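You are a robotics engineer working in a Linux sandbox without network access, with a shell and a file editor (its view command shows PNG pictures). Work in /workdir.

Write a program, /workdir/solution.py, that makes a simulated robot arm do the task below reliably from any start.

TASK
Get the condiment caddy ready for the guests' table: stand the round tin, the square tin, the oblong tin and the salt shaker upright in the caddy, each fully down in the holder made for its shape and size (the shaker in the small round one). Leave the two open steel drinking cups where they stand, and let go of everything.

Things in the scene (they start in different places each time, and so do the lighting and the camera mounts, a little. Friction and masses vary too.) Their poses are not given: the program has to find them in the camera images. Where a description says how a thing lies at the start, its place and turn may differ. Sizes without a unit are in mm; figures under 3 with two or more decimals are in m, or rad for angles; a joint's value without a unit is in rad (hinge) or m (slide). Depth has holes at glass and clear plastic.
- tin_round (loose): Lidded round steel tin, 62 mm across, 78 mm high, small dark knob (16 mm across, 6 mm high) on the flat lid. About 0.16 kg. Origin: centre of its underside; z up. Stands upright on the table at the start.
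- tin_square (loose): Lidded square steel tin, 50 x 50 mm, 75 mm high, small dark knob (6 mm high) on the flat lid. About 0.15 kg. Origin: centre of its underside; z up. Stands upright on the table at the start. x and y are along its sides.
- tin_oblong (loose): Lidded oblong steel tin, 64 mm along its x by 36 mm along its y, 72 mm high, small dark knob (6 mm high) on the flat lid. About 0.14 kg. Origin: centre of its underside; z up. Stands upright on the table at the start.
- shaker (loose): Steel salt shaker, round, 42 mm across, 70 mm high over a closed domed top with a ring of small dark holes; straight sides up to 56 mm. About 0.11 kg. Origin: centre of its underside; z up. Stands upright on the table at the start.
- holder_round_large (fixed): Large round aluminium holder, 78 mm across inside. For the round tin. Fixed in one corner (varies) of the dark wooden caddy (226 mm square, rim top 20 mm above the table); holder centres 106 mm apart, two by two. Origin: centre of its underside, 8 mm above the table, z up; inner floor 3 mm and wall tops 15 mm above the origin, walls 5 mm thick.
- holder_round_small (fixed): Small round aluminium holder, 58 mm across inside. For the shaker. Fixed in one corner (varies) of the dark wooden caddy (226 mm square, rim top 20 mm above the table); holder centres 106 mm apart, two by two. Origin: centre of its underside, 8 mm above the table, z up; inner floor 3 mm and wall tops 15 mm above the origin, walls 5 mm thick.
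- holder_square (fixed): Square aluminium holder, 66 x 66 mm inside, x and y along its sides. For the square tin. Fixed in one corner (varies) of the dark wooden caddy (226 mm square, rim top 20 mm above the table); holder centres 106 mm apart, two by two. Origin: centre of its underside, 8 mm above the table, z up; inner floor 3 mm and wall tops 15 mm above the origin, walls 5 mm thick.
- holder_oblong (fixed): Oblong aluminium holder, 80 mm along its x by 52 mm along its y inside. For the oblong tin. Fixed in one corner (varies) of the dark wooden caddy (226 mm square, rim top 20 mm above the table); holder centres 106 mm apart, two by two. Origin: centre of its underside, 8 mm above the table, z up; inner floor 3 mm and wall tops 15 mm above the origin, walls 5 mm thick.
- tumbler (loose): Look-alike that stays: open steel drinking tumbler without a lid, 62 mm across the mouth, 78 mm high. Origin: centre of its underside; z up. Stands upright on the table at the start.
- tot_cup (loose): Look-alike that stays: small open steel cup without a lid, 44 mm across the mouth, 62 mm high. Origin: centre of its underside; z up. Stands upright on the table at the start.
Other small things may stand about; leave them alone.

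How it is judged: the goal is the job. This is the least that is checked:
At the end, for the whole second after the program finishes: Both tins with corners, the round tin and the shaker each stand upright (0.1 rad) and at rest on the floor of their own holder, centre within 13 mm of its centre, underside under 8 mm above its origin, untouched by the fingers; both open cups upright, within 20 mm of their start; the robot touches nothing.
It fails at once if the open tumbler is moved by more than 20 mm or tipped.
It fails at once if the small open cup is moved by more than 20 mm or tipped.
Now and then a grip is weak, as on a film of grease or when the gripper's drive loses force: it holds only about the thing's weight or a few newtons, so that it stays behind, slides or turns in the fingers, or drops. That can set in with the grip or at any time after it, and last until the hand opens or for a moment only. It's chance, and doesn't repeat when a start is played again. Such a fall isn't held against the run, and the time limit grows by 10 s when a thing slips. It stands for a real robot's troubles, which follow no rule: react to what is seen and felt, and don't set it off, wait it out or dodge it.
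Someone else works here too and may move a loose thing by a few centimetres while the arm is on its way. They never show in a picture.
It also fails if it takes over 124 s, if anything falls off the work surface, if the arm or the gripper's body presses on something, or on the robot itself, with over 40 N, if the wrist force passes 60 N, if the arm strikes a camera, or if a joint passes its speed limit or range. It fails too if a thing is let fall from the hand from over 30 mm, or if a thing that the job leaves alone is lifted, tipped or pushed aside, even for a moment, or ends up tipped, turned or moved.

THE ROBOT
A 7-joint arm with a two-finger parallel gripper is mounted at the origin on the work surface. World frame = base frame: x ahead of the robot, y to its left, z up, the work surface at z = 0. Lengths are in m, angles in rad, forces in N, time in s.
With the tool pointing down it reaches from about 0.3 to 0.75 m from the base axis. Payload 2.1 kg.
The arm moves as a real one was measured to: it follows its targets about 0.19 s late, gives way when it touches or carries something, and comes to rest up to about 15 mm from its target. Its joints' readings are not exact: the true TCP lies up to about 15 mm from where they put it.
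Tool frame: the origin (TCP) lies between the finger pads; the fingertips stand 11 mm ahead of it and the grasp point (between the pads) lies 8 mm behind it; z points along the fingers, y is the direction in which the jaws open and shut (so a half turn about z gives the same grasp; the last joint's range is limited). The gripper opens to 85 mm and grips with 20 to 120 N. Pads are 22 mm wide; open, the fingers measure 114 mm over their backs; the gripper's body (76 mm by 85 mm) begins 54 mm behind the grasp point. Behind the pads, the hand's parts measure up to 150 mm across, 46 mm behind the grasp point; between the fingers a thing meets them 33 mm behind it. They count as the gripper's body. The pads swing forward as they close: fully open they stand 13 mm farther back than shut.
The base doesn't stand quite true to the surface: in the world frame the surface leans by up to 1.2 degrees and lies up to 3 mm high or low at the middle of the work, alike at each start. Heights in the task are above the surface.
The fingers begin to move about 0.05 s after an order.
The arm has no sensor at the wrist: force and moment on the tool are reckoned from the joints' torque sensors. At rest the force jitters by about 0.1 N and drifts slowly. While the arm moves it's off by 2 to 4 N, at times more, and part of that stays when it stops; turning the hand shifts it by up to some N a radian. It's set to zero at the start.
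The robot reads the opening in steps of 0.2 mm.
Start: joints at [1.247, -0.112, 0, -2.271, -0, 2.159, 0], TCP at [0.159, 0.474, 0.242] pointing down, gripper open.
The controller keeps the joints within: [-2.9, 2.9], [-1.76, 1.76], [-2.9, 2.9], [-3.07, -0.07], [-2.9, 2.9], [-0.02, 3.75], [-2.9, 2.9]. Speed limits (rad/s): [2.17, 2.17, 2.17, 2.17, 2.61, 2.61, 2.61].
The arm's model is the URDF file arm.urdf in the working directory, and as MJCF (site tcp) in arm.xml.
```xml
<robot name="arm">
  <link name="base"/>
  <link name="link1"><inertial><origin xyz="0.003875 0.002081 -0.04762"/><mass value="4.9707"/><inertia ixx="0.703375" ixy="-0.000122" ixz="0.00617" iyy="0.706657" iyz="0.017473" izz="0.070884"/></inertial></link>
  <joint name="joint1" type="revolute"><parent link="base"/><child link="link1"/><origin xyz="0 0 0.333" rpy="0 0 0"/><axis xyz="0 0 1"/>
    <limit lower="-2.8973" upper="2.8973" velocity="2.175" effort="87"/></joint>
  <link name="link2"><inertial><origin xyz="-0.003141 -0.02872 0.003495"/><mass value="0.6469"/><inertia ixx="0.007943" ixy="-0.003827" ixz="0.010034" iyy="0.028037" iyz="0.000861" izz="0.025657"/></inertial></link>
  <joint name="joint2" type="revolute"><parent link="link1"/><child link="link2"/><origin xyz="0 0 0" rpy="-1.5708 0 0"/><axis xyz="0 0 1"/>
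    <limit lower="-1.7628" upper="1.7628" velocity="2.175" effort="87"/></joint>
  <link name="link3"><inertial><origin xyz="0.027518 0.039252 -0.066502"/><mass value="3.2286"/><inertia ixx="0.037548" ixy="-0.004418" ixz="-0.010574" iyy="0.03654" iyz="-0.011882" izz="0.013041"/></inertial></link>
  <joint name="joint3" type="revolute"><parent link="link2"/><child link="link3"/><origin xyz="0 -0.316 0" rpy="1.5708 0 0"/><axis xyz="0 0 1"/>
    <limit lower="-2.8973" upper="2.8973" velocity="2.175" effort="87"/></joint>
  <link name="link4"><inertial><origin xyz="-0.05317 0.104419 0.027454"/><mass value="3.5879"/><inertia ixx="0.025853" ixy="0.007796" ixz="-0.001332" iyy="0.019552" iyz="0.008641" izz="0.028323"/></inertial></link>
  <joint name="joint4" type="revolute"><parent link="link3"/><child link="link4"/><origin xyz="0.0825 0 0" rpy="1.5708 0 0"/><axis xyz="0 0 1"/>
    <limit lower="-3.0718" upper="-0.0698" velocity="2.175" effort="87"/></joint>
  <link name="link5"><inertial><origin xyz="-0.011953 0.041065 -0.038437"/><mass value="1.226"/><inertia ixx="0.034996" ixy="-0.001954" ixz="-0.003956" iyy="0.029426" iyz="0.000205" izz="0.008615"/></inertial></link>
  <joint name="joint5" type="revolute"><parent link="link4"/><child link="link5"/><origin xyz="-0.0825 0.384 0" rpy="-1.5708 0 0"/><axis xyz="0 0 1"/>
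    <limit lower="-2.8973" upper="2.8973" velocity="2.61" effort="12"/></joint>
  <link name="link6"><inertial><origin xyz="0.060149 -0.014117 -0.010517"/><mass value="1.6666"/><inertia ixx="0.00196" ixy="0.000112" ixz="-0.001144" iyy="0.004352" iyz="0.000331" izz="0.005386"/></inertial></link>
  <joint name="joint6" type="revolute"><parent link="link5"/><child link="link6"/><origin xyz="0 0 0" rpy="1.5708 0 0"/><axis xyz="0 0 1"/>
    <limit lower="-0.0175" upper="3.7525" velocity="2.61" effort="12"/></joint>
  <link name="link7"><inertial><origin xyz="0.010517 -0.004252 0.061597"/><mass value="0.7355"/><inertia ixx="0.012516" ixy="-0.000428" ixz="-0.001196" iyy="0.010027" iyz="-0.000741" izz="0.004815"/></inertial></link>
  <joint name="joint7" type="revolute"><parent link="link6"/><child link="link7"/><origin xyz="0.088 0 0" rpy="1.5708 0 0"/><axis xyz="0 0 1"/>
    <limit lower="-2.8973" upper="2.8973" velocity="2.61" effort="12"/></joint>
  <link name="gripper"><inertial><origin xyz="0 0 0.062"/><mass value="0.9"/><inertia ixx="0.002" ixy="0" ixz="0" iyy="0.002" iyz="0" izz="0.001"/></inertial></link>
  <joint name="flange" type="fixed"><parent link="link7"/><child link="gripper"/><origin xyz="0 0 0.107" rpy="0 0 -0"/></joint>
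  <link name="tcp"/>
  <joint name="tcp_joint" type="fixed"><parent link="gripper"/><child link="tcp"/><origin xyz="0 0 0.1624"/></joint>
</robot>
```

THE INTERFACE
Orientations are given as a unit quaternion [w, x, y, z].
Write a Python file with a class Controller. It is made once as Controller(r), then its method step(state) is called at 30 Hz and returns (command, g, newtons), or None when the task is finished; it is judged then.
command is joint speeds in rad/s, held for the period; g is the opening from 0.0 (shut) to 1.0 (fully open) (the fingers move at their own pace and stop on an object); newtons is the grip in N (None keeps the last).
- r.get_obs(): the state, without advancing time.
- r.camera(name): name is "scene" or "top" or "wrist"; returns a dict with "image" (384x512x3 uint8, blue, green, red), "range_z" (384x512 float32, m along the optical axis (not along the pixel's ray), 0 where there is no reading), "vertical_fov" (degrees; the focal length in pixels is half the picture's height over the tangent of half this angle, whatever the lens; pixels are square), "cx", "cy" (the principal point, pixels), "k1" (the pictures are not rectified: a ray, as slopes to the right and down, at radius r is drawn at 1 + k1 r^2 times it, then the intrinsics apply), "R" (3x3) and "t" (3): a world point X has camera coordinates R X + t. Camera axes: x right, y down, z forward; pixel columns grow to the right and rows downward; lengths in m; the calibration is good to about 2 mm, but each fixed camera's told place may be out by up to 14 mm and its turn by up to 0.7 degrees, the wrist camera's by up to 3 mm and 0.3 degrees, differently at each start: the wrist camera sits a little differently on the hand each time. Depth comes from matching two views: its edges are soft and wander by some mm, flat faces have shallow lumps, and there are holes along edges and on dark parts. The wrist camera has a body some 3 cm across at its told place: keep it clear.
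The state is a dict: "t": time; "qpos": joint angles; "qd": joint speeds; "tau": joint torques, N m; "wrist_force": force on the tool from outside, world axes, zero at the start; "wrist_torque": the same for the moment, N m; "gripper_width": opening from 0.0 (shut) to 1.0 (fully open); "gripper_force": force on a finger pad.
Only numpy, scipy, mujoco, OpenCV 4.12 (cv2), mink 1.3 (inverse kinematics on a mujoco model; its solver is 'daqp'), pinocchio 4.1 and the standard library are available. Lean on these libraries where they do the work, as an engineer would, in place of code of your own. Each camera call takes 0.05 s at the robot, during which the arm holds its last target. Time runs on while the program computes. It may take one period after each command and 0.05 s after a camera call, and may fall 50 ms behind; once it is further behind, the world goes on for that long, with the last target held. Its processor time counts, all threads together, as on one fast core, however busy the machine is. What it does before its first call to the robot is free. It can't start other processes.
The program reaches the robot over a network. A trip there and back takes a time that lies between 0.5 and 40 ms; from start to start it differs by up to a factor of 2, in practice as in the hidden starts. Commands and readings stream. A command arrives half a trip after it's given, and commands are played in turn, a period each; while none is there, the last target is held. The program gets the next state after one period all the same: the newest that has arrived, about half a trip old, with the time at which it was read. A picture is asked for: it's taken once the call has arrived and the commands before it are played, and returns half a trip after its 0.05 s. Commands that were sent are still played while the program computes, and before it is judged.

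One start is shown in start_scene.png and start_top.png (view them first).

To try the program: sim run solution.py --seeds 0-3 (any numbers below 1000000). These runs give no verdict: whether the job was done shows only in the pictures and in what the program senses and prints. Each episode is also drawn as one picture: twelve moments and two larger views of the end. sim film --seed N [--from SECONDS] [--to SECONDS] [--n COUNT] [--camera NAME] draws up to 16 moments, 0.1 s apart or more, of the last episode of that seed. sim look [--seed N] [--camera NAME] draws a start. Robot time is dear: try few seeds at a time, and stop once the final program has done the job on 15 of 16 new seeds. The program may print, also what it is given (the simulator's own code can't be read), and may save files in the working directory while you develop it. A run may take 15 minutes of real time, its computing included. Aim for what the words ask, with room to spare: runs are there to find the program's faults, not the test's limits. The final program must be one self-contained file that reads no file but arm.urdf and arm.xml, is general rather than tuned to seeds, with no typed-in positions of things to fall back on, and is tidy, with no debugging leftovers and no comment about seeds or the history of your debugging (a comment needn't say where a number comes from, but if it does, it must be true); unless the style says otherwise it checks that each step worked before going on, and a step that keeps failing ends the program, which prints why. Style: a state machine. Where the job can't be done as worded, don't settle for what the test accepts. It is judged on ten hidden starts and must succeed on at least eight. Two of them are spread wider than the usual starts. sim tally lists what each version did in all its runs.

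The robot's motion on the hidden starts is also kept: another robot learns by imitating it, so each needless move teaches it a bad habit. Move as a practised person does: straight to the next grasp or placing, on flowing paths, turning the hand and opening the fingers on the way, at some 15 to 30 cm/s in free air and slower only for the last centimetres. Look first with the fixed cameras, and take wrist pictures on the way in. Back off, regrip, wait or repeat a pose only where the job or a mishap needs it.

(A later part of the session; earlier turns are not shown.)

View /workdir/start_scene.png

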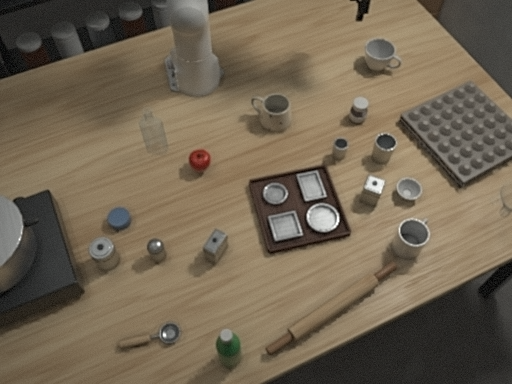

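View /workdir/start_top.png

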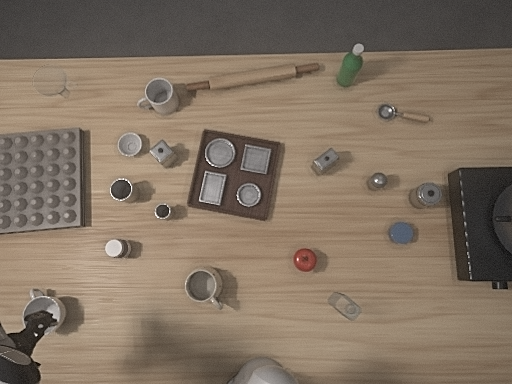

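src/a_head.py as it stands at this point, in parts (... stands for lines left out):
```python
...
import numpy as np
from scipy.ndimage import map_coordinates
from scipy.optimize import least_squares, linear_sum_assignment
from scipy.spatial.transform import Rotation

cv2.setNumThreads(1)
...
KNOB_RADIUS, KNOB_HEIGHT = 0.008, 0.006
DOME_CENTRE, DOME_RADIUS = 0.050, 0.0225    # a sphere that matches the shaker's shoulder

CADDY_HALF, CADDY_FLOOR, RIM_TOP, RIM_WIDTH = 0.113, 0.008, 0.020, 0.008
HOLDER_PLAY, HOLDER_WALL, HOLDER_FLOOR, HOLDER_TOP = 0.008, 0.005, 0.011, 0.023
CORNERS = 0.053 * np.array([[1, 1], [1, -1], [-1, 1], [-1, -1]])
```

```bash
cd /workdir; python - <<'E'
s=open('src/a_head.py').read()
s=s.replace("CADDY_HALF, CADDY_FLOOR, RIM_TOP, RIM_WIDTH = 0.113","CADDY_HALF, CADDY_FLOOR, RIM_TOP, RIM_WIDTH = 0.117")
open('src/a_head.py','w').write(s)
s=open('src/b_see.py').read()
s=s.replace(", 0.003) - (RIM",", 0.002) - (RIM").replace("RIM_WIDTH, 0.003)","RIM_WIDTH, 0.002)").replace("HOLDER_WALL, 0.003)","HOLDER_WALL, 0.002)").replace("ramp(wall, 0.003)","ramp(wall, 0.002)")
s=s.replace("points = square_grid(0.125, CELL)","points = square_grid(0.129, CELL)").replace("square_grid(0.125 + 0.036, CELL)","square_grid(0.129 + 0.036, CELL)")
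s=s.replace("    print('caddy score %.2f' % (score / np.abs(template).sum()), end=' ')\n","")
s=s.replace("shading = np.log(patch_colours(view, dome_xy, top).sum(-1)[PATCH_RADIUS < 0.013]).std()","shading = iqr(np.log(patch_colours(view, dome_xy, top).sum(-1)[PATCH_RADIUS < 0.013]))")
s=s.replace('''    trials = []
    for yaw in np.radians(np.arange(-45, 45, 1.0)):
        match = cv2.matchTemplate(tones(centre, yaw, square_grid(0.129 + 0.036, CELL)), template, cv2.TM_CCORR)
''','''    window, trials = square_grid(0.129 + 0.036, CELL), []
    for yaw in np.radians(np.arange(-45, 45, 1.5)):
        match = cv2.matchTemplate(tones(centre, yaw, window), template, cv2.TM_CCORR)
''').replace("near = np.abs(grid - centre).max(-1) < 0.1\n","near = (np.abs(grid[..., 0] - centre[0]) < 0.1) & (np.abs(grid[..., 1] - centre[1]) < 0.1)\n")
s=s.replace("max(0.4 - contrast, 0) / 0.1","max(0.3 - contrast, 0) / 0.08")
open('src/b_see.py','w').write(s)
E
sed -i 's/^from scipy.spatial.transform import Rotation/&\nfrom scipy.stats import iqr/' src/a_head.py
cat src/a_head.py src/b_see.py > per.py; python t2.py | cut -d'|' -f5 | tr '\n' ';'; python t3.py | grep ' ms'
cat > src/c_arm.py <<'E'
# ---------------------------------------------------------------- moving the arm

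TRAVEL_SPEED, LIFT_SPEED, CLOSE_SPEED, TURN_SPEED = 0.27, 0.20, 0.11, 1.5
ACCELERATION, RAMP_TIME = 1.2, 0.35
SIDEWAYS = np.array([1, 1, 0, 1, 1, 1])
VERTICAL = np.array([0, 0, 1, 0, 0, 0])


@dataclass
class Stroke:
    """A change of pose that speeds up smoothly, cruises and slows down smoothly."""
    change: np.ndarray
    start: float
    duration: float

    @classmethod
    def paced(cls, change, start, speed):
        distance, angle = np.linalg.norm(change[:3]), np.linalg.norm(change[3:])
        cruise = max(distance / speed, angle / TURN_SPEED)
        shortest = max(np.sqrt(6 * max(distance, 0.12 * angle) / ACCELERATION), 0.3)
        return cls(change, start, cruise + RAMP_TIME if cruise > RAMP_TIME
                   else min(max(shortest, 2 * cruise), 2 * RAMP_TIME))

    @property
    def end(self):
        return self.start + self.duration

    def at(self, time):
        """How much of the change is made by this time (or by each of these times)."""
        def run_up(x):
            ramped = np.clip(x, 0, 1)
            return ramped ** 3 - ramped ** 4 / 2 + np.maximum(x - 1, 0)

        ramp_time = min(RAMP_TIME, self.duration / 2)
        cruise = self.duration / ramp_time - 1
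        x = (np.asarray(time) - self.start) / ramp_time
        return np.multiply.outer((run_up(x) - run_up(x - cruise)) / cruise, self.change)


class Arm:
    """Plays strokes as joint speeds, making up for the arm's lag, friction and sag."""
    LAG = np.array([0.15, 0.20, 0.15, 0.22, 0.15, 0.165, 0.165])
    LAG_LEFT, DELAY = 0.07, 0.075
    FRICTION = np.array([0.006, 0.008, 0.006, 0.009, 0.012, 0.018, 0.014])
    GAIN, INTEGRAL_GAIN = 0.8, 4.0
    MAX_SPEED = 0.8 * np.array([2.17, 2.17, 2.17, 2.17, 2.61, 2.61, 2.61])

    def __init__(self):
        model = mujoco.MjModel.from_xml_path("arm.xml")
        self.planned, self.measured = mink.Configuration(model), mink.Configuration(model)
        self.reach_task = mink.FrameTask("tcp", "site", position_cost=1.0, orientation_cost=0.5)
        self.elbow_task = mink.PostureTask(model, cost=np.array([0, 0, 0.02, 0, 0, 0, 0]))
        self.elbow_task.set_target(np.zeros(7))
        self.limits = [mink.ConfigurationLimit(model, min_distance_from_limits=0.08)]
        self.clock, self.strokes, self.pressing = 0.0, [], False
        self.integral = np.zeros(7)
        self.sent = deque(maxlen=8)
        self.origin = self.target = self.expected = self.time = None

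    def sense(self, state):
        self.measured.update(state["qpos"])
        if self.target is None:
            self.target, self.expected, self.time = state["qpos"].copy(), state["qpos"].copy(), state["t"]
            self.planned.update(state["qpos"])
            self.origin = hand_pose(self.hand(), state["qpos"][0] - state["qpos"][6])
            self.sent.append(np.r_[self.time, self.target])
        sent = np.array(self.sent)
        aim = np.array([np.interp(state["t"] - self.DELAY, sent[:, 0], joint) for joint in sent.T[1:]])
        self.expected += (aim - self.expected) * (1 - np.exp((self.time - state["t"]) / self.LAG))
        self.time = state["t"]

    def hand(self):
        """The tool frame by the joints' readings."""
        return self.measured.get_transform_frame_to_world("tcp", "site").as_matrix()

    def pose(self, time=None):
        """The planned pose, now or at the given times."""
        time = self.clock if time is None else time
        return self.origin + sum((s.at(time) for s in self.strokes), np.zeros((*np.shape(time), 6)))

    @property
    def goal(self):
        return self.origin + sum(s.change for s in self.strokes)

    @property
    def remaining(self):
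        return self.goal - self.pose()

    @property
    def end(self):
        return max((s.end for s in self.strokes), default=self.clock)

    def stroke_to(self, goal, axes, speed, start=None):
        """Blend in a stroke that brings the chosen axes of the pose to the goal."""
        stroke = Stroke.paced((goal - self.goal) * axes, self.clock if start is None else start, speed)
        self.strokes.append(stroke)
        return stroke

    def halt(self):
        """Drop the plan and stay where the hand is."""
        self.origin, self.strokes = hand_pose(self.hand(), self.pose()[5]), []

    def solve(self, configuration, pose, rounds):
        self.reach_task.set_target(mink.SE3.from_matrix(hand_frame(pose)))
        for _ in range(rounds):
            step = mink.solve_ik(configuration, [self.reach_task, self.elbow_task], 1.0, "daqp",
                                 damping=1e-4, limits=self.limits)
            configuration.integrate_inplace(step, 1.0)

    def command(self):
        self.clock += DT
        self.origin = self.origin + sum(s.change for s in self.strokes if s.end <= self.clock)
        self.strokes = [s for s in self.strokes if s.end > self.clock]
        before = self.planned.q
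        self.solve(self.planned, self.pose(), 2)
        speed = (self.planned.q - before) / DT
        aim = self.planned.q + (self.LAG - self.LAG_LEFT) * speed
        self.sent.append(np.r_[self.time, aim])
        error = self.expected - self.measured.q
        if not self.pressing:
            self.integral = np.clip(self.integral + self.INTEGRAL_GAIN * DT * error, -0.06, 0.06)
        wanted = aim + self.FRICTION * np.tanh(speed / 0.05) + self.GAIN * error + self.integral
        command = (wanted - self.target) / DT
        command /= max(1.0, np.max(np.abs(command) / self.MAX_SPEED))
        self.target = self.target + command * DT
        return command


# ---------------------------------------------------------------- keeping clear

JAW_RANGE = 0.085


def hand_boxes(opening):
    """The hand as rows (centre x, half x, half y, front z) of boxes that reach back without end."""
    return np.array([[0, 0.012, opening / 2 + 0.015, 0.011],     # fingertips
                     [0, 0.016, opening / 2 + 0.024, -0.020],    # finger links
                     [0, 0.020, 0.075, -0.046],                  # knuckles
                     [0, 0.040, 0.045, -0.060],                  # body
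                     [-0.08, 0.022, 0.022, -0.110],              # wrist camera
                     [0, 0.070, 0.070, -0.160]])                 # wrist


class Obstacles:
    """What stands on the table, as points (x, y, height): rough from above, exact from the wrist."""
    STEP = 0.005

    def __init__(self, view, hand_xy):
        cloud = view.cloud(0.015, 0.22)
        cloud = cloud[(np.linalg.norm(cloud[:, :2] - hand_xy, axis=1) > 0.12) | (cloud[:, 2] < 0.12)]
        thin_walled = cloud[:, 2] > 0.033    # rims of cups read too low from afar
        cloud[thin_walled, 2] = np.maximum(cloud[thin_walled, 2], np.minimum(1.5 * cloud[thin_walled, 2], 0.09))
        self.rough = self.thinned(cloud, np.zeros(2), 0.85)
        self.exact = np.zeros((0, 3))
        self.glass = view.glass()

    def thinned(self, cloud, centre, half):
        heights = height_map(cloud, centre, half, self.STEP)
        cells = np.argwhere(heights > 0)
        return np.c_[centre + (cells[:, ::-1] - len(heights) // 2) * self.STEP, heights[heights > 0]]

    def shift_rough(self, offset):
        self.rough[:, :2] += offset
        self.glass[:, :2] += offset

    def update(self, view):
        """Replace what was known of the region that a wrist picture shows."""
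        def unseen(points):
            if not len(points):
                return points
            hidden = [view.sample(view.hidden, points[None, :, :2], height, outside=1)[0] for height in (0.02, 0.08)]
            return points[(hidden[0] | hidden[1]) > 0]

        fresh = self.thinned(view.cloud(0.015, 0.22), view.camera[:2, 3], 0.3)
        self.rough, self.exact = unseen(self.rough), np.vstack([unseen(self.exact), fresh])

    def remove(self, kind, pose):
        self.rough = self.rough[~self.belongs(self.rough, kind, pose, 0.012)]
        self.exact = self.exact[~self.belongs(self.exact, kind, pose, 0.007)]

    def add(self, kind, pose, top):
        xy = square_grid(0.035, self.STEP).reshape(-1, 2)
        xy = turn(xy[kind.outline(xy) <= 0.002], pose[5]) + pose[:2]
        self.exact = np.vstack([self.exact, np.c_[xy, np.full(len(xy), top)]])

    @staticmethod
    def belongs(points, kind, pose, margin):
        return kind.outline(turn(points[:, :2] - pose[:2], -pose[5])) < margin

    def near(self, xy, radius, without=None):
        """The points within a radius, less those of the thing (kind, pose) if one is given."""
        groups = []
        for points, margin in ((self.rough, 0.012), (self.exact, 0.007), (self.glass, -1)):
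            points = points[np.hypot(*(points[:, :2] - xy).T) < radius]
            groups.append(points[~self.belongs(points, *without, margin)] if without else points)
        return np.vstack(groups)


def box_gaps(points, poses, boxes):
    """For upright hand poses: each point's sideways gap from each box, as (box, pose, point)."""
    local = turn((points[None, :, :2] - poses[:, None, :2]).astype(np.float32), -poses[:, 5:].astype(np.float32))
    x, y = local[..., 0], np.abs(local[..., 1])
    return np.array([np.maximum(np.abs(x - centre) - half_x, y - half_y)
                     for centre, half_x, half_y, _ in boxes.astype(np.float32)])


def clearance(points, xy, height, yaws, opening):
    """For each yaw, the least gap between the points and a hand that comes down to xy and height."""
    boxes = hand_boxes(opening)
    points = points[points[:, 2] > height - 0.025]
    poses = np.zeros((len(yaws), 6))
    poses[:, :2], poses[:, 5] = xy, yaws
    overhead = 1.5 * (height - boxes[:, 3, None, None] - points[:, 2])
    return np.maximum(box_gaps(points, poses, boxes), overhead).min((0, 2), initial=0.05)


def height_needed(points, poses, boxes, margins):
    """For each pose, the TCP height at which the boxes pass over all points within its margin."""
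    beneath = box_gaps(points, poses, boxes) < margins[:, None]
    return (beneath * (points[:, 2] + boxes[:, 3, None, None]).astype(np.float32)).max((0, 2), initial=0.0)


E
cat > src/d_job.py <<'E'
# ---------------------------------------------------------------- the job

GRIP_FORCE = 60.0
GRIP_DEPTH = {True: 0.028, False: 0.032}    # of the TCP below the top, with and without a knob
LOOK_HEIGHT = 0.150     # of the TCP, for the first wrist picture of a thing
HEADROOM = 0.022        # over whatever the hand or its load passes
WRIST_RANGE = 2.5       # of the last joint
MAX_TRIES = 4


class State(enum.Enum):
    SURVEY = enum.auto()    # find everything with the top camera
    CHOOSE = enum.auto()    # pick the next thing and how to grasp it
    REACH = enum.auto()     # travel to it, and find it with the wrist camera
    GRASP = enum.auto()     # come down around it and close the fingers
    CARRY = enum.auto()     # bring it over its holder
    LOWER = enum.auto()     # set it down
    RELEASE = enum.auto()   # let go
    INSPECT = enum.auto()   # withdraw and check the whole caddy
    SEARCH = enum.auto()    # find a thing that isn't where it should be
    DONE = enum.auto()


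class GiveUp(Exception):
    """The job can't be finished."""


class LostGrip(Exception):
    """The thing is no longer between the fingers."""


@dataclass
class Grasp:
    kind: Kind
    yaw: float          # of the hand when it grasps
    span: float         # of the thing between the pads
    opening: float
    clearance: float
    cost: float


def crowding(gap):
    """The cost of a small gap, in the same measure as a turn of the hand in rad."""
    return (np.maximum(0.018 - gap, 0) / 0.007) ** 2


def wrist_strain(xy, yaw):
    """The cost of a yaw that brings the last joint near the end of its range."""
    angle = np.abs(np.arctan2(xy[1], xy[0]) - yaw)
    return 0.1 * angle ** 2 + 100 * (angle > WRIST_RANGE)


class Controller:
    """Each state is a generator that yields once per control period and returns the next state."""

    def __init__(self, robot):
        self.robot, self.arm = robot, Arm()
        self.opening, self.sensed = JAW_RANGE, None
        self.mount = self.caddy = self.obstacles = self.table_z = None
        self.poses = {}         # of the things that still have to be placed
        self.seen_close = set()
        self.placed = set()
        self.grasp = None
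        self.held = None        # frame of the held thing in the tool frame
        self.push = 0.0         # smoothed upward force on the tool
        self.failures = Counter()
        self.machine = self.run()

    def step(self, state):
        self.sensed = state
        self.push += 0.5 * (state["wrist_force"][2] - self.push)
        self.arm.sense(state)
        if next(self.machine, State.DONE) is State.DONE:
            return None
        return self.arm.command(), min(self.opening / JAW_RANGE, 1.0), GRIP_FORCE

    def run(self):
        state = State.SURVEY
        while state is not State.DONE:
            self.state = state
            try:
                state = yield from getattr(self, state.name.lower())()
            except LostGrip:
                self.arm.halt()
                self.held = None
                state = self.retry("lost its grip", State.SEARCH)
            except GiveUp as reason:
                print(f"Giving up in state {state.name}: {reason}")
                return
        print("All four things stand in their holders.")

    def retry(self, problem, state):
        subject = self.grasp.kind.name if self.grasp else "survey"
        print(f"{self.sensed['t']:.1f} s, {subject}: {problem}")
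        self.failures[subject] += 1
        if self.failures[subject] > MAX_TRIES:
            raise GiveUp(f"{subject}: {problem}")
        return state

    # ------------------------------------------------------------ sensing

    @property
    def gap(self):
        return self.sensed["gripper_width"] * JAW_RANGE

    def look(self):
        """A wrist picture without the hand and its load. Also notes the tool frame at that moment."""
        view = View(self.robot.camera("wrist"), close_up=True)
        view.hand = view.camera @ np.linalg.inv(self.mount)
        view.in_hand = cv2.transform(view.points, np.linalg.inv(view.hand)[:3])
        x, y, z = cv2.split(view.in_hand)
        mask = (z < 0.016) & (np.abs(x) < 0.045) & (np.abs(y) < 0.09)
        if self.held is not None:
            mask |= (z < self.held[2, 3] + 0.008) & (np.abs(x) < 0.042) & (np.abs(y) < 0.042)
        view.hide(mask)
        self.table_z = on_table(view.plane, view.hand[:2, 3], 0, 0)[2]
        return view

    def anchor(self, offset):
        """Shift all that only the top camera has seen by the error found close up."""
        self.obstacles.shift_rough(offset)
        self.caddy.pose[:2] += offset
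        for kind in set(self.poses) - self.seen_close:
            self.poses[kind][:2] += offset

    def locate(self, kind):
        """Update a standing thing's pose from a wrist picture. Returns whether it was seen."""
        view, expected = self.look(), self.poses[kind]
        found = assign(find_things(view, expected[:2], 0.11), [kind], limit=3.0)
        self.note('locate', [(s.kind.name, s.pose[[0, 1, 2, 5]] - expected[[0, 1, 2, 5]], s.misfit, np.array(s.dbg)) for s in found.values()], view.hand[:3, 3] - expected[:3])
        if not found:
            return False
        if self.caddy.rough and kind not in self.seen_close:
            self.anchor(found[kind].pose[:2] - expected[:2])
        self.poses[kind] = found[kind].pose
        self.seen_close.add(kind)
        self.obstacles.update(view)
        return True

    def locate_holder(self):
        """Update the caddy's pose and the load's place in the hand. Returns whether the caddy was seen."""
        view = self.look()
        self.measure_load(view)
        pose = self.caddy.measure(view, 0.05 if self.caddy.rough else 0.02)
        self.note('caddy', None if pose is None else pose - self.caddy.pose, self.caddy.dbg[:3])
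        if pose is None:
            return False
        if self.caddy.rough:
            self.anchor(pose[:2] - self.caddy.pose[:2])
        self.caddy.pose, self.caddy.rough = pose, False
        self.obstacles.update(view)
        return True

    def measure_load(self, view):
        pass

    def note(self, *args):
        pass

    # ------------------------------------------------------------ planning

    def seat_yaws(self, kind, near):
        """The yaws that a thing may have in its holder, around a given one."""
        period = np.radians(15) if kind.round else kind.period
        nearest = near if kind.round else near + wrap(self.caddy.seat(kind)[5] - near, period)
        return nearest + period * np.arange(-round(np.pi / period), round(np.pi / period) + 1)

    def placing_costs(self, kind, yaws, span):
        seat = self.caddy.seat(kind)
        height = HOLDER_FLOOR + kind.height - GRIP_DEPTH[kind.knob]
        points = self.obstacles.near(seat[:2], 0.13, without=(kind, seat))
        return crowding(clearance(points, seat[:2], height, yaws, span + 0.016)) + wrist_strain(seat, yaws)

    def plan_grasp(self, kind, turn_cost):
        """The grasp with the best mix of room for the fingers and little turning, here and at the holder."""
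        pose, now = self.poses[kind], self.arm.goal[5]
        step = np.radians(15) if kind.round else np.pi / 2
        first = now if kind.round else now + wrap(pose[5] - now, step)
        yaws = first + step * np.arange(-round(np.pi / step), round(np.pi / step) + 1)
        across = np.abs(np.sin(yaws - pose[5])) > 0.7
        spans = np.where(across, kind.length, kind.width)
        costs = turn_cost * np.abs(yaws - now) + wrist_strain(pose, yaws) + 1.0 * (spans > kind.width)
        points = self.obstacles.near(pose[:2], 0.13, without=(kind, pose))
        options = []
        for span in set(spans):
            own = spans == span
            ends = self.seat_yaws(kind, now - np.pi / 2 * (span > kind.width)) + np.pi / 2 * (span > kind.width)
            onward = (self.placing_costs(kind, ends, span) + 0.7 * np.abs(ends - yaws[own, None])).min(1)
            for play, penalty in ((0.011, 0.0), (0.007, 1.0)):
                opening = min(span + 2 * play, JAW_RANGE)
                gaps = clearance(points, pose[:2], kind.height - GRIP_DEPTH[kind.knob], yaws[own], opening)
                total = costs[own] + onward + crowding(gaps) + penalty
                best = np.argmin(total)
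                options.append(Grasp(kind, yaws[own][best], span, opening, gaps[best], total[best]))
        return min(options, key=lambda grasp: grasp.cost)

    def grasp_pose(self):
        kind = self.grasp.kind
        pose = self.poses[kind]
        point = thing_frame(pose) @ [0, 0, kind.height - GRIP_DEPTH[kind.knob], 1]
        return np.r_[point[:3], pose[3:5], self.grasp.yaw]

    def placing_pose(self, yaw):
        """The hand's pose, near this yaw, that puts the load in the middle of its holder."""
        kind = self.grasp.kind
        seat = self.caddy.seat(kind)
        load_yaw = thing_pose(hand_frame(np.r_[np.zeros(5), yaw]) @ self.held)[5]
        seat[5] = load_yaw if kind.round else load_yaw + wrap(seat[5] - load_yaw, kind.period)
        return hand_pose(thing_frame(seat) @ np.linalg.inv(self.held), yaw)

    def outline_boxes(self):
        if self.held is None:
            return hand_boxes(max(self.opening, self.gap))
        kind = self.grasp.kind
        along = kind.length + kind.width - self.grasp.span
        load = [self.held[0, 3], along / 2, self.grasp.span / 2, self.held[2, 3]]
        return np.vstack([hand_boxes(self.grasp.span), load])

    def lowest_safe_z(self, poses, margins, without=None):
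        middle = (poses[0, :2] + poses[-1, :2]) / 2
        points = self.obstacles.near(middle, np.linalg.norm(poses[0, :2] - middle) + 0.14, without)
        track = poses[::max(1, len(poses) // 6), None, :2]
        points = points[(np.abs(points[:, :2] - track).max(-1) < 0.16).any(0)]
        return self.table_z + HEADROOM + height_needed(points, poses, self.outline_boxes(), margins)

    def travel(self, goal, lowest):
        """Rise and move over to the goal, in an arc that clears what is on the way."""
        arm, start = self.arm, self.arm.goal
        across = Stroke.paced((goal - start) * SIDEWAYS, 0.0, TRAVEL_SPEED)
        times = np.linspace(0, across.duration, 24)
        moved = across.at(times)
        swept = np.linalg.norm(moved[:, :2], axis=1) + 0.05 * np.abs(moved[:, 5])
        needed = self.lowest_safe_z(start + moved, np.minimum(0.006 + 0.4 * swept, 0.035))
        rise = arm.stroke_to(max(needed.max(), self.table_z + lowest), VERTICAL, LIFT_SPEED)
        needed[swept < 0.003] = -1
        waits = np.arange(0, rise.duration + DT, DT)
        clear = (arm.pose(arm.clock + waits[:, None] + times)[..., 2] >= needed - 0.012).all(1)
        across.start = arm.clock + waits[np.argmax(clear)]
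        arm.strokes.append(across)
        return across

    def come_down(self, z, speed, without=None):
        """Go down to z, starting as early as the sideways motion that's left allows."""
        arm = self.arm
        times = np.linspace(arm.clock, max(arm.end, arm.clock + DT), 10)
        poses = arm.pose(times)
        left = arm.goal - poses
        left = np.linalg.norm(left[:, :2], axis=1) + 0.05 * np.abs(left[:, 5])
        needed = self.lowest_safe_z(poses, np.minimum(0.004 + 0.4 * left, 0.03), without) - 0.012
        needed = np.where(left < 0.002, -1, np.minimum(needed, poses[:, 2] - 0.002))
        stroke = Stroke.paced((z - arm.goal) * VERTICAL, arm.clock, speed)
        waits = np.arange(0, times[-1] - arm.clock + DT, DT)
        clear = (poses[:, 2] + stroke.at(times - waits[:, None])[..., 2] >= needed).all(1)
        stroke.start += waits[np.argmax(clear)] if clear.any() else waits[-1]
        arm.strokes.append(stroke)
        return stroke

    # ------------------------------------------------------------ waiting

    def until(self, condition, timeout=np.inf):
        """Let the arm move until the condition holds, keeping an eye on the load."""
        end = self.arm.clock + timeout
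        while not condition() and self.arm.clock < end:
            yield
            if self.held is not None and self.gap < self.grasp.span - 0.008:
                raise LostGrip

    def until_time(self, time):
        yield from self.until(lambda: self.arm.clock >= time)

    def until_within(self, distance):
        def close():
            left = self.arm.remaining
            return np.linalg.norm(left[:3]) < distance and abs(left[5]) < 6 * distance
        yield from self.until(close)

    def hand_error(self):
        return self.arm.hand()[:3, 3] - self.arm.goal[:3]

    # ------------------------------------------------------------ states

    def survey(self):
        view = View(self.robot.camera("top"), close_up=False)
        if self.caddy is None:
            wrist = View(self.robot.camera("wrist"), close_up=True)
            self.mount = np.linalg.inv(self.arm.hand()) @ wrist.camera
            self.table_z = on_table(wrist.plane, self.arm.goal[:2], 0, 0)[2]
            self.obstacles = Obstacles(view, self.arm.goal[:2])
            self.caddy = find_caddy(view)
        missing = [kind for kind in KINDS if kind not in self.placed and kind not in self.poses]
        for kind, sighting in assign(find_things(view, np.zeros(2), 0.8), missing, limit=8.0).items():
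            self.poses[kind] = sighting.pose
        yield
        if self.caddy is None or not self.poses:
            return self.retry("the top camera doesn't show the caddy and what's left to place", State.SURVEY)
        return State.CHOOSE

    def choose(self):
        if not self.poses:
            return State.INSPECT if len(self.placed) == len(KINDS) else State.SURVEY
        grasps = [self.plan_grasp(kind, turn_cost=0.7) for kind in self.poses]
        self.grasp = min(grasps, key=lambda g: g.cost + 8 * np.linalg.norm(self.poses[g.kind][:2] - self.arm.goal[:2]))
        self.note('choose', [(g.kind.name, np.array([g.yaw, g.opening, g.clearance, g.cost])) for g in grasps], self.grasp.kind.name)
        yield from self.until(lambda: self.gap > self.opening - 0.006, timeout=0.6)
        return State.REACH

    def reach(self):
        kind = self.grasp.kind
        across = self.travel(self.grasp_pose(), LOOK_HEIGHT)
        yield from self.until_time(across.start + 0.2)
        self.opening = self.grasp.opening
        for distance in (0.05, 0.004):
            yield from self.until_within(distance)
            if self.locate(kind):
                return State.GRASP
            yield
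        return self.retry("not where it was seen before", State.SEARCH)

    def aim_at_thing(self):
        self.grasp = self.plan_grasp(self.grasp.kind, turn_cost=3.0)
        self.opening = self.grasp.opening
        self.note('aim', np.array([self.grasp.yaw - self.arm.goal[5], self.grasp.opening, self.grasp.clearance]))
        return self.arm.stroke_to(self.grasp_pose(), SIDEWAYS, LIFT_SPEED)

    def grasp_(self):
        kind, arm = self.grasp.kind, self.arm
        self.aim_at_thing()
        hover = self.come_down(self.poses[kind][2] + kind.height + 0.028, LIFT_SPEED)
        yield from self.until_time(hover.end - 0.25)
        if self.locate(kind):
            self.aim_at_thing()
        down = self.come_down(self.grasp_pose()[2], CLOSE_SPEED)
        rest = self.push
        yield from self.until(lambda: arm.clock >= down.end - 0.05 or self.push > rest + 12)
        if self.push > rest + 12:
            arm.halt()
            return self.retry("the fingers met something on the way down", State.REACH)
        yield from self.until(lambda: np.linalg.norm(self.hand_error()) < 0.004, timeout=0.4)
        self.note('close', self.hand_error())
        self.opening = 0.0
        gaps = deque([1.0], maxlen=3)

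        def shut():
            gaps.append(self.gap)
            return self.gap < self.grasp.opening - 0.004 and max(gaps) - min(gaps) < 0.0005

        yield from self.until(shut, timeout=1.5)
        self.note('shut', self.gap, self.sensed['gripper_force'], self.hand_error())
        if abs(self.gap - self.grasp.span) > 0.005:
            self.opening = self.grasp.opening
            return self.retry(f"the fingers stopped {1000 * self.gap:.0f} mm apart", State.CHOOSE)
        self.held = np.linalg.inv(arm.hand()) @ thing_frame(self.poses[kind])
        quarter = np.round(np.arctan2(self.held[1, 0], self.held[0, 0]) / (np.pi / 2)) * np.pi / 2
        self.held = frame(self.held[:3, 3] * [1, 0, 1], (thing_frame(np.r_[np.zeros(5), quarter]) @ FLIP)[:3, :3])
        self.obstacles.remove(kind, self.poses[kind])
        return State.CARRY

    def carry(self):
        kind, arm = self.grasp.kind, self.arm
        now = arm.goal[5]
        twist = thing_pose(hand_frame(arm.goal) @ self.held)[5] - now
        yaws = self.seat_yaws(kind, now + twist) - twist
        yaw = yaws[np.argmin(self.placing_costs(kind, yaws, self.grasp.span) + 0.7 * np.abs(yaws - now))]
        self.travel(self.placing_pose(yaw), self.held[2, 3] + HOLDER_TOP + 0.055)
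        for distance in (0.06, 0.004):
            yield from self.until_within(distance)
            if self.locate_holder():
                return State.LOWER
            yield
        return self.retry("the wrist camera doesn't show the caddy", State.CARRY)

    def lower(self):
        arm = self.arm
        goal = self.placing_pose(arm.goal[5])
        arm.stroke_to(goal, SIDEWAYS, LIFT_SPEED)
        hover = self.come_down(goal[2] + HOLDER_TOP - HOLDER_FLOOR + 0.018, LIFT_SPEED)
        yield from self.until_time(hover.end - 0.25)
        self.locate_holder()
        goal = self.placing_pose(arm.goal[5])
        arm.stroke_to(goal, SIDEWAYS, LIFT_SPEED)
        down = self.come_down(goal[2] - 0.003, 0.07)
        rest = self.push
        yield from self.until(lambda: arm.hand()[2, 3] < goal[2] + 0.016 or self.push > rest + 9, timeout=3.0)
        self.note('entering', self.hand_error())
        arm.pressing = True
        yield from self.until(lambda: arm.clock >= down.end + 0.25 or self.push > rest + 7)
        arm.pressing = False
        short = arm.hand()[2, 3] - goal[2]
        self.note('down', self.hand_error(), short, self.push - rest)
        arm.halt()
        if short > 0.007:
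            return self.retry(f"it stopped {1000 * short:.0f} mm above the holder's floor", State.CARRY)
        return State.RELEASE

    def release(self):
        kind = self.grasp.kind
        self.opening, self.held = min(self.grasp.span + 0.018, JAW_RANGE), None
        self.obstacles.add(kind, self.caddy.seat(kind), HOLDER_FLOOR + kind.height + KNOB_HEIGHT * kind.knob)
        self.placed.add(kind)
        del self.poses[kind]
        yield
        return State.CHOOSE

    def inspect(self):
        arm = self.arm
        yield from self.until(lambda: self.gap > self.opening - 0.006, timeout=0.6)
        goal = arm.goal
        goal[:2] = self.caddy.pose[:2] + turn(np.array([0.04, 0]), goal[5])
        self.travel(goal, 0.21)
        yield from self.until_time(arm.end + 0.1)
        view = self.look()
        pose = self.caddy.measure(view, 0.02)
        self.caddy.pose = self.caddy.pose if pose is None else pose
        found = assign(find_things(view, self.caddy.pose[:2], 0.12, HOLDER_FLOOR), KINDS, limit=4.0)
        for kind in KINDS:
            self.note(kind.name, kind in found and ((found[kind].pose - self.caddy.seat(kind))[[0, 1, 5]], found[kind].misfit, np.array(found[kind].dbg)))
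        return State.DONE

    def search(self):
        self.opening = JAW_RANGE
        self.arm.stroke_to(0.25, VERTICAL, LIFT_SPEED)
        yield from self.until_time(self.arm.end + 1.0)
        self.look()
        self.robot.camera("top")
        self.robot.camera("scene")
        raise GiveUp("not implemented")
E
sed -i 's/self\.grasp\b/self.plan/g; s/def grasp_(self)/def grasp(self)/' src/d_job.py
cat > src/z_dev.py <<'E'


import pickle, hashlib, time as _time
np.set_printoptions(precision=4, suppress=True, linewidth=220, legacy='1.25')
_Base = Controller
class _Rec:
    def __init__(s, r, c): s.r, s.c = r, c
    def camera(s, n):
        p = s.r.camera(n); c = s.c
        c.pics.append((n, len(c.log), c.state.name, p, None if c.held is None else c.held.copy(), c.plan and c.plan.kind.name)); return p
class Controller(_Base):
    def __init__(s, r):
        s.log, s.pics = [], []
        super().__init__(_Rec(r, s))
    def note(s, *a): print('  %.2f' % s.sensed['t'], *a)
    def step(s, st):
        t = _time.process_time()
        try: o = super().step(st)
        except Exception:
            import traceback; print(traceback.format_exc()); o = None
        s.log.append(dict(st, state=s.state.name, ref=s.arm.pose(), exp=s.arm.expected.copy(), tgt=s.arm.target.copy(), cmd=o, cpu=_time.process_time() - t))
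        if o is None or st['t'] > 122:
            h = hashlib.md5(s.pics[0][3]['t'].tobytes()).hexdigest()[:6]; print('SAVED', h)
            pickle.dump((s.log, s.pics), open(f'/workdir/data/r_{h}.pkl', 'wb')); return None
        return o
E
cat > go.sh <<'E'
cd /workdir; cat src/a_head.py src/b_see.py src/c_arm.py src/d_job.py > lib.py; cat lib.py src/z_dev.py $2 > dev.py
sim run dev.py --seeds $1 > out.txt 2>&1; cat out.txt >> all.txt
awk '/^seed/{s=$2; sub(":","",s)} /SAVED/{print s,$2}' out.txt | while read s h; do mv data/r_$h.pkl data/run$s.pkl; done
E
bash go.sh 0-1; cat out.txt
```

```text
 1.0 m10.5 0.31  227 -2.1; 0.4 m4.9 0.32  104  0.6; 0.3 m6.6 0.43   83 -0.5; 0.6 m7.7 0.40   56 -2.5; 0.3 m11.5 0.36   87 -0.7; 0.8 m1.5 0.49  241 -0.1; 0.3 m9.4 0.24   81 -0.4; 0.2 m5.7 0.30   49 -0.2; 0.6 m3.8 0.41  127 -1.7; 0.5 m9.1 0.19  136 -0.7; 1.0 m6.1 0.41  171 -2.6; 0.8 m6.1 0.32  223 -1.0; 0.7 m8.4 0.33   80 -2.7; 0.3 m8.4 0.57   72 -1.3; 0.6 m8.8 0.50   70 -2.5; 0.2 m12.0 0.43   63 -0.4; 0.3 m7.5 0.50   80 -0.9; 0.5 m8.8 0.51  145 -0.3; 1.0 m8.5 0.34  158  2.7; 0.5 m7.1 0.41  149  0.8; 0.5 m7.1 0.33  106  1.4; 0.4 m8.7 0.41   85  1.5; 0.4 m1.9 0.46  103 -0.5; 0.2 m5.1 0.39   72 -0.3; 0.6 m7.4 0.49  153  1.2; 0.3 m3.3 0.39   76  0.1; 0.4 m4.1 0.31  122 -0.7; 1.0 m0.4 0.42   81 -3.1; 0.6 m8.6 0.39  149  1.3; 0.4 m7.7 0.31  101  0.8; 0.4 m9.2 0.35   88 -1.6; 0.4 m4.2 0.27   65  1.5;0.19066810607910156 0.0687870979309082;[ 0.5426 -0.0977  0.1957  0.1707] [527.1836 -12.0774   5.2098  -9.8061 -17.5417 247.5161] (np.int64(446), np.float64(1.4916851931236608), 3) 7 26 ms
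[ 0.5327 -0.0012  0.1959  0.0132] [530.9274 -10.4225   7.4366  -8.8168 -19.416  251.6404] (np.int64(494), np.float64(1.5563659240951064), 4) 7 26 ms
[ 0.5299 -0.0011  0.1723  0.013 ] [530.3938  -9.098    7.3348  -8.2868 -20.9681 251.0769] (np.int64(490), np.float64(1.670365950124396), 6) 8 31 ms
[ 0.5275 -0.0009  0.097   0.0127] [529.5435  -6.2551   7.0139  -4.4548 -20.8041 254.9883] (np.int64(474), np.float64(2.1494076053977276), 6) 7 35 ms
[ 0.5339 -0.0009  0.1579  0.9483] [531.6811  -6.8866   7.4131  -4.4327 -22.4532 251.0623] (np.int64(497), np.float64(1.7214855189539302), 3) 6 24 ms
[ 0.5319 -0.001   0.1929  1.4819] [532.0285  -6.9455   7.5463  -5.2782 -18.7891 250.7059] (np.int64(489), np.float64(1.5338290245624566), 4) 8 29 ms
[ 0.5291 -0.001   0.1733  1.482 ] [531.6722  -6.0562   7.3162  -3.6264 -19.9808 247.92  ] (np.int64(477), np.float64(1.6829724545640996), 4) 8 28 ms
[ 0.5273 -0.0006  0.0966  1.4818] [531.2489  -3.374    7.0739  -2.2343 -21.029  250.4028] (np.int64(498), np.float64(2.1834401899438687), 5) 8 32 ms
[ 0.5322 -0.0011  0.1719 -0.8525] [528.76    -8.9688   7.4172 -10.8302 -20.0905 246.867 ] (np.int64(467), np.float64(1.6833831651807443), 5) 7 27 ms
[ 0.5315 -0.0011  0.1919 -1.4865] [527.6566  -9.0741   7.5079 -11.1955 -19.6291 248.8031] (np.int64(452), np.float64(1.5036046545976873), 4) 8 28 ms
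[ 0.5287 -0.0011  0.173  -1.487 ] [527.1986  -8.0982   7.2833 -10.4679 -18.9579 250.6264] (np.int64(479), np.float64(1.655117979594313), 8) 8 28 ms
[ 0.5268 -0.0008  0.0964 -1.4872] [526.8848  -4.8756   6.9256  -4.6171 -16.8429 254.3705] (np.int64(515), np.float64(2.170087404921396), 4) 9 28 ms
[ 0.5337 -0.0012  0.144  -2.0801] [526.8553  -5.4417   7.2497  -7.3084 -17.7163 251.9572] (np.int64(508), np.float64(1.8176843150503053), 4) 8 28 ms
[ 0.5311 -0.0013  0.1935 -2.5866] [527.6401  -6.5557   7.5351  -9.6195 -15.7782 248.6354] (np.int64(489), np.float64(1.6074253367030154), 8) 8 28 ms
[ 0.5283 -0.0013  0.1714 -2.5871] [527.2624  -5.5728   7.2643  -7.1258 -14.8105 246.8954] (np.int64(474), np.float64(1.6814810681940566), 6) 7 32 ms
[ 0.5268 -0.001   0.0966 -2.5873] [527.0018  -2.4973   7.0751  -4.942  -17.519  249.6201] (np.int64(540), np.float64(1.9446214022374315), 4) 7 29 ms
[ 0.5729 -0.087   0.1953 -0.1436] [ 508.5491  -64.0654    3.6653  -15.9654  -11.4368 -183.0749] (np.int64(450), np.float64(2.080499504033509), 4) 7 29 ms
[ 0.5326 -0.0007  0.196   0.0062] [ 511.0363  -61.3677    5.5367  -13.2847  -15.313  -182.3808] (np.int64(488), np.float64(2.095221348175153), 4) 8 26 ms
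[ 0.5299 -0.0006  0.1724  0.0062] [ 510.9634  -60.4361    5.4166  -12.2258  -14.9431 -184.1183] (np.int64(470), np.float64(1.9544873376025254), 4) 7 27 ms
[ 0.5272 -0.0004  0.0965  0.0057] [ 510.5846  -57.451     5.3904  -11.5621  -11.7473 -178.4075] (np.int64(485), np.float64(2.3105726032489025), 4) 7 28 ms
[ 0.5339 -0.0007  0.1579  0.9484] [ 510.1099  -58.3189    5.6231  -12.8492  -11.6536 -179.6284] (np.int64(503), np.float64(1.985089077275265), 8) 11 33 ms
[ 0.5319 -0.0008  0.193   1.4821] [ 508.503   -59.2904    5.9872  -19.1967   -8.2108 -185.8303] (np.int64(461), np.float64(1.823617225218885), 5) 8 26 ms
[ 0.5291 -0.0008  0.1733  1.4821] [ 508.3588  -58.4474    5.7488  -16.7311   -8.072  -181.6755] (np.int64(452), np.float64(1.756060501775009), 4) 6 27 ms
[ 0.5273 -0.0004  0.0966  1.482 ] [ 508.3467  -55.4928    5.579   -16.5309   -9.6683 -178.2297] (np.int64(469), np.float64(2.3389462033462856), 8) 7 36 ms
[ 0.5322 -0.0011  0.1719 -0.8525] [ 510.798   -62.1574    5.545   -14.444   -15.0811 -182.3785] (np.int64(458), np.float64(1.9402096836330738), 4) 8 28 ms
[ 0.5315 -0.0011  0.1919 -1.4865] [ 509.8245  -64.011     5.7474  -18.1528  -15.9313 -186.3125] (np.int64(427), np.float64(1.792423268233624), 4) 7 26 ms
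[ 0.5287 -0.0011  0.173  -1.487 ] [ 509.6102  -63.3843    5.4654  -14.7876  -15.4331 -183.8281] (np.int64(477), np.float64(1.8828315392521375), 4) 8 27 ms
[ 0.5268 -0.0008  0.0964 -1.4872] [ 508.9308  -60.1882    5.2656  -11.8351  -15.1138 -180.3271] (np.int64(448), np.float64(2.3239656729709783), 7) 8 41 ms
[ 0.5337 -0.0012  0.144  -2.0801] [ 508.2575  -62.0988    5.5986  -15.6337  -15.0518 -183.6395] (np.int64(451), np.float64(2.0207009332524652), 5) 9 32 ms
[ 0.5311 -0.0013  0.1935 -2.5865] [ 507.5449  -63.4517    5.8329  -20.1736  -13.5812 -184.6979] (np.int64(485), np.float64(1.8158348277516663), 5) 8 36 ms
[ 0.5284 -0.0013  0.1731 -2.5871] [ 507.3858  -62.8404    5.6712  -19.1532  -14.176  -181.2509] (np.int64(455), np.float64(1.892917733119788), 5) 9 34 ms
[ 0.5267 -0.001   0.0963 -2.5873] [ 507.5894  -59.7006    5.4063  -14.5978  -15.3131 -180.2534] (np.int64(449), np.float64(2.3310154605394735), 5) 8 32 ms
seed 0: ran (30.01 s, 0.13 s of it while the program computed)
  peaks (forces smoothed over 0.04 s; joint_speed as a share of its limit): {'wrist_N': 26.57, 'joint_speed': 0.72}
  printed:
      0.29 choose [('round tin', array([0.9852, 0.084 , 0.0139, 0.638 ])), ('square tin', array([0.0349, 0.072 , 0.0116, 1.8894])), ('oblong tin', array([0.1745, 0.058 , 0.0107, 2.178 ])), ('shaker', array([-0.3238,  0.064 ,  0.0166,  1.1797]))] round tin
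      1.69 locate [('round tin', array([-0.0032,  0.0017,  0.0036,  0.    ]), 0.8203227, array([  0.6045, 195.5814,   0.5848], dtype=float32))] [-0.0592  0.0136  0.1469]
      1.69 aim [-0.2618  0.084   0.0014]
      1.99 locate [('round tin', array([ 0.0009, -0.0031, -0.0014,  0.    ]), 1.0763437, array([  0.7096, 266.1905,   0.3229], dtype=float32))] [-0.0035  0.0127  0.1491]
      1.99 aim [0.     0.084  0.0048]
      3.32 close [0.0035 0.009  0.0103]
      3.65 shut 0.06020766978922717 68.05627226829529 [ 0.0014 -0.0037  0.0053]
      5.35 caddy [ 0.0031 -0.0056  0.0015 -0.0233 -0.0198  0.0196] (475, 1.708145930412828, 6)
      5.65 caddy [-0.0023 -0.0013 -0.0015  0.0006  0.0002 -0.0008] (475, 1.8203644405410773, 8)
      5.98 entering [-0.0062  0.0033  0.0126]
      6.48 down [0.0025 0.0025 0.003 ] 2.098662255728412e-06 10.310323557779219
      6.52 choose [('square tin', array([ 0.0349,  0.072 , -0.0064, 12.8674])), ('oblong tin', array([1.7453, 0.085 , 0.0118, 3.3559])), ('shaker', array([-0.324 ,  0.064 ,  0.0166,  0.8122]))] shaker
      8.18 locate [('shaker', array([ 0.0032, -0.0063,  0.0063,  0.    ]), 0.24609184, array([ 0.414 , 59.4796, -0.2712]))] [-0.0216  0.0651  0.1781]
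      8.18 aim [-0.7854  0.064   0.0111]
      8.92 locate [('shaker', array([-0.0029, -0.0008, -0.0018,  0.    ]), 0.27617535, array([ 0.3249, 68.0622, -0.1867]))] [-0.0012  0.0116  0.1411]
      8.92 aim [0.     0.064  0.0007]
    9.2 s, shaker: the fingers met something on the way down
      9.58 locate [('shaker', array([0.0033, 0.0007, 0.0002, 0.    ]), 0.26406705, array([ 0.3652, 64.9205, -0.1987]))] [-0.0088  0.002   0.1029]
      9.58 aim [0.     0.064  0.0001]
      9.92 locate [('shaker', array([-0.0011, -0.0018, -0.0005,  0.    ]), 0.2681308, array([ 0.336 , 66.021 , -0.1908]))] [-0.001   0.0011  0.1558]
      9.92 aim [-0.2618  0.064   0.0054]
      11.35 close [ 0.0068 -0.0032  0.0283]
      11.68 shut 0.040538231850117096 62.015574832912534 [-0.0044  0.0022 -0.0071]
      13.65 caddy [ 0.0012  0.0004  0.0023 -0.0038 -0.0005  0.0009] (495, 1.6746510236540364, 4)
      14.21 caddy [ 0.0024  0.0041  0.0017 -0.0013 -0.0049  0.0029] (437, 1.5942101340759123, 7)
      14.38 entering [-0.0079 -0.0187  0.0189]
      15.34 down [ 0.0056 -0.003  -0.002 ] -0.004971422972347692 -0.5650102042086294
      15.38 choose [('square tin', array([ 0.0349,  0.072 , -0.0064, 13.3688])), ('oblong tin', array([ 0.1745,  0.058 , -0.0073, 15.4004]))] square tin
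      16.84 locate [('square tin', array([-0.0037,  0.0005,  0.0033,  0.0698]), 0.80531293, array([  0.4652, 196.4316,  -0.4199], dtype=float32))] [-0.0408 -0.0488  0.1444]
      16.84 aim [0.0698 0.072  0.0042]
      17.14 locate [('square tin', array([ 0.0015, -0.0007, -0.0002,  0.    ]), 0.87840384, array([  0.6799, 213.9255,  -0.452 ], dtype=float32))] [-0.0076 -0.0026  0.1664]
      17.14 aim [-0.      0.072   0.0116]
      18.44 close [ 0.0104 -0.0024  0.023 ]
      18.74 shut 0.04917359484777518 63.84019374847412 [-0.0073  0.0008 -0.003 ]
      20.38 caddy [ 0.0004 -0.0033 -0.0009  0.0026 -0.0031 -0.002 ] (434, 1.6200779287550566, 6)
      20.94 caddy [-0.0027  0.0038 -0.0003  0.0007 -0.0047  0.003 ] (480, 1.7607599618904117, 6)
      21.18 entering [-0.0008  0.0002  0.0154]
      21.71 down [0.0073 0.0034 0.0095] 0.006534809450723544 19.183677795651388
      21.74 choose [('oblong tin', array([ 0.1745,  0.058 , -0.0073, 14.5712]))] oblong tin
      23.21 locate [('oblong tin', array([-0.0001, -0.0022,  0.0048,  0.1047]), 0.7947523, array([  0.5302, 181.9001,  -0.7774], dtype=float32))] [-0.0125  0.0677  0.1573]
      23.21 aim [-1.4661  0.085   0.0034]
      23.54 locate [('oblong tin', array([-0.0029, -0.0019, -0.0022,  0.    ]), 1.0073732, array([  0.6088, 227.4331,  -0.9374], dtype=float32))] [-0.0086 -0.0066  0.1466]
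      23.54 aim [ 0.      0.085  -0.0012]
      25.53 close [ 0.0063 -0.0026  0.0103]
      25.83 shut 0.0647652224824356 65.21860780077986 [ 0.     -0.0002  0.0075]
    26.4 s, oblong tin: lost its grip
    Giving up in state SEARCH: not implemented
    SAVED f212ea
seed 1: ran (20.37 s, 0.16 s of it while the program computed)
  peaks (forces smoothed over 0.04 s; joint_speed as a share of its limit): {'wrist_N': 49.86, 'joint_speed': 0.66}
  printed:
      0.33 choose [('round tin', array([1.247 , 0.084 , 0.0163, 0.2405])), ('square tin', array([-0.3491,  0.072 ,  0.0183,  1.5424])), ('oblong tin', array([1.4661, 0.058 , 0.0324, 1.4421])), ('shaker', array([0.9852, 0.064 , 0.012 , 1.0638]))] round tin
      1.99 locate [('round tin', array([ 0.0212, -0.0178,  0.0112,  0.    ]), 0.8023455, array([  0.4247, 187.9308,   0.675 ], dtype=float32))] [-0.0628  0.0352  0.1666]
      1.99 aim [-1.0472  0.084   0.0091]
      2.29 locate [('round tin', array([ 0.0003, -0.0036, -0.0021,  0.    ]), 0.7875321, array([  0.4647, 195.0752,   0.2551], dtype=float32))] [-0.0177  0.0077  0.1455]
      2.29 aim [0.7854 0.084  0.0001]
      4.00 close [-0.0009 -0.0002  0.003 ]
      4.33 shut 0.06044754098360656 67.09695339202881 [0.0005 0.0029 0.003 ]
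      5.77 caddy [ 0.0014 -0.006   0.0129 -0.0226 -0.0333  0.0116] (418, 1.6872438889803614, 5)
      6.17 caddy [-0.0032  0.0017 -0.0011 -0.0028  0.0029  0.0036] (432, 2.138294664370228, 6)
      6.91 entering [ 0.0051 -0.0007  0.0161]
      6.94 down [ 0.0034 -0.0009  0.0122] 0.009182794275744866 34.25639874992075
    6.9 s, round tin: it stopped 9 mm above the holder's floor
      6.94 caddy [-0.0005  0.002  -0.0005  0.0055 -0.0008 -0.0001] (399, 2.4182313850533066, 8)
      7.28 caddy [ 0.0004 -0.0007  0.0003 -0.0011 -0.0006  0.0003] (376, 2.5176835350931412, 4)
      7.84 entering [-0.0029 -0.0013  0.0174]
      7.97 down [-0.0031  0.      0.0016] -0.001378516189041834 12.073698076419785
      8.01 choose [('square tin', array([-0.3491,  0.072 ,  0.0183,  1.3675])), ('oblong tin', array([1.4661, 0.058 , 0.0324, 1.6273])), ('shaker', array([0.9771, 0.064 , 0.0177, 0.159 ]))] shaker
      9.24 locate [('shaker', array([-0.0042,  0.0027,  0.0084,  0.    ]), 0.38190794, array([ 0.3222, 62.6801, -0.5029]))] [-0.0343 -0.052   0.1271]
      9.24 aim [0.2618 0.064  0.0033]
      9.58 locate [('shaker', array([ 0.0019, -0.0016, -0.0004,  0.    ]), 0.26454294, array([ 0.3378, 62.4156, -0.366 ]))] [ 0.0134 -0.0046  0.1457]
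      9.58 aim [-0.2618  0.064   0.0073]
    9.8 s, shaker: the fingers met something on the way down
      10.22 locate [('shaker', array([0.007 , 0.0035, 0.0012, 0.    ]), 0.20286098, array([ 0.3899, 44.3002, -0.4806]))] [-0.0286  0.0082  0.0919]
      10.22 aim [0.     0.064  0.0021]
      10.56 locate [('shaker', array([ 0.0007, -0.0036, -0.0006,  0.    ]), 0.29569936, array([ 0.2922, 68.127 , -0.4569]))] [-0.0016  0.0041  0.1599]
      10.56 aim [-0.2618  0.064   0.0077]
    11.4 s, shaker: the fingers met something on the way down
      11.79 locate [] [ 0.0019 -0.0203  0.0848]
      12.10 locate [('shaker', array([-0.0048,  0.0271, -0.    ,  0.    ]), 0.30921665, array([ 0.3012, 73.2397, -0.3825]))] [0.0019 0.0082 0.1658]
      12.10 aim [0.     0.064  0.0036]
      12.47 locate [('shaker', array([-0.0012,  0.0023, -0.    ,  0.    ]), 0.2926598, array([ 0.3369, 68.8511, -0.388 ]))] [-0.0023 -0.0212  0.1222]
      12.47 aim [0.2618 0.064  0.0054]
      13.90 close [ 0.0049 -0.0022  0.0158]
      14.23 shut 0.040538231850117096 61.214200565591455 [-0.0035 -0.0009 -0.0027]
      15.67 caddy [-0.0012 -0.0046 -0.0006 -0.0047  0.0045 -0.0004] (513, 1.9611652433580775, 3)
      16.24 caddy [-0.0024  0.0021 -0.0014  0.0018  0.0034  0.0003] (432, 1.6955427495744142, 5)
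      16.44 entering [-0.003   0.0023  0.0159]
      16.98 down [0.0029 0.0013 0.0102] 0.007210225391612826 16.45982455711634
    17.0 s, shaker: it stopped 7 mm above the holder's floor
      16.98 caddy [-0.0008  0.0015 -0.0009 -0.0002  0.0035  0.0018] (428, 1.7238348211571652, 4)
      17.32 caddy [ 0.0001 -0.0005  0.0005  0.0023 -0.0036  0.0008] (404, 1.9132485972300928, 5)
      17.32 entering [0.007  0.0009 0.0174]
      18.02 down [0.0015 0.0017 0.0113] 0.008312213530122195 17.192157414848893
    18.0 s, shaker: it stopped 8 mm above the holder's floor
      18.02 caddy [-0.0002  0.0004 -0.0005 -0.0023  0.0029  0.0006] (464, 1.8096784090204516, 4)
      18.29 caddy [ 0.0003 -0.0001  0.0005  0.0022 -0.0005 -0.0016] (410, 1.6697668802066694, 4)
      18.29 entering [0.0066 0.0012 0.0144]
      19.06 down [0.0009 0.0023 0.0106] 0.007622525686916376 35.96328821850837
    19.1 s, shaker: it stopped 8 mm above the holder's floor
    Giving up in state LOWER: shaker: it stopped 8 mm above the holder's floor
    SAVED 7c307f
seed 0 drawn, picture: /workdir/pics/film_36_0.png
seed 1 drawn, picture: /workdir/pics/film_36_1.png
2 run
```

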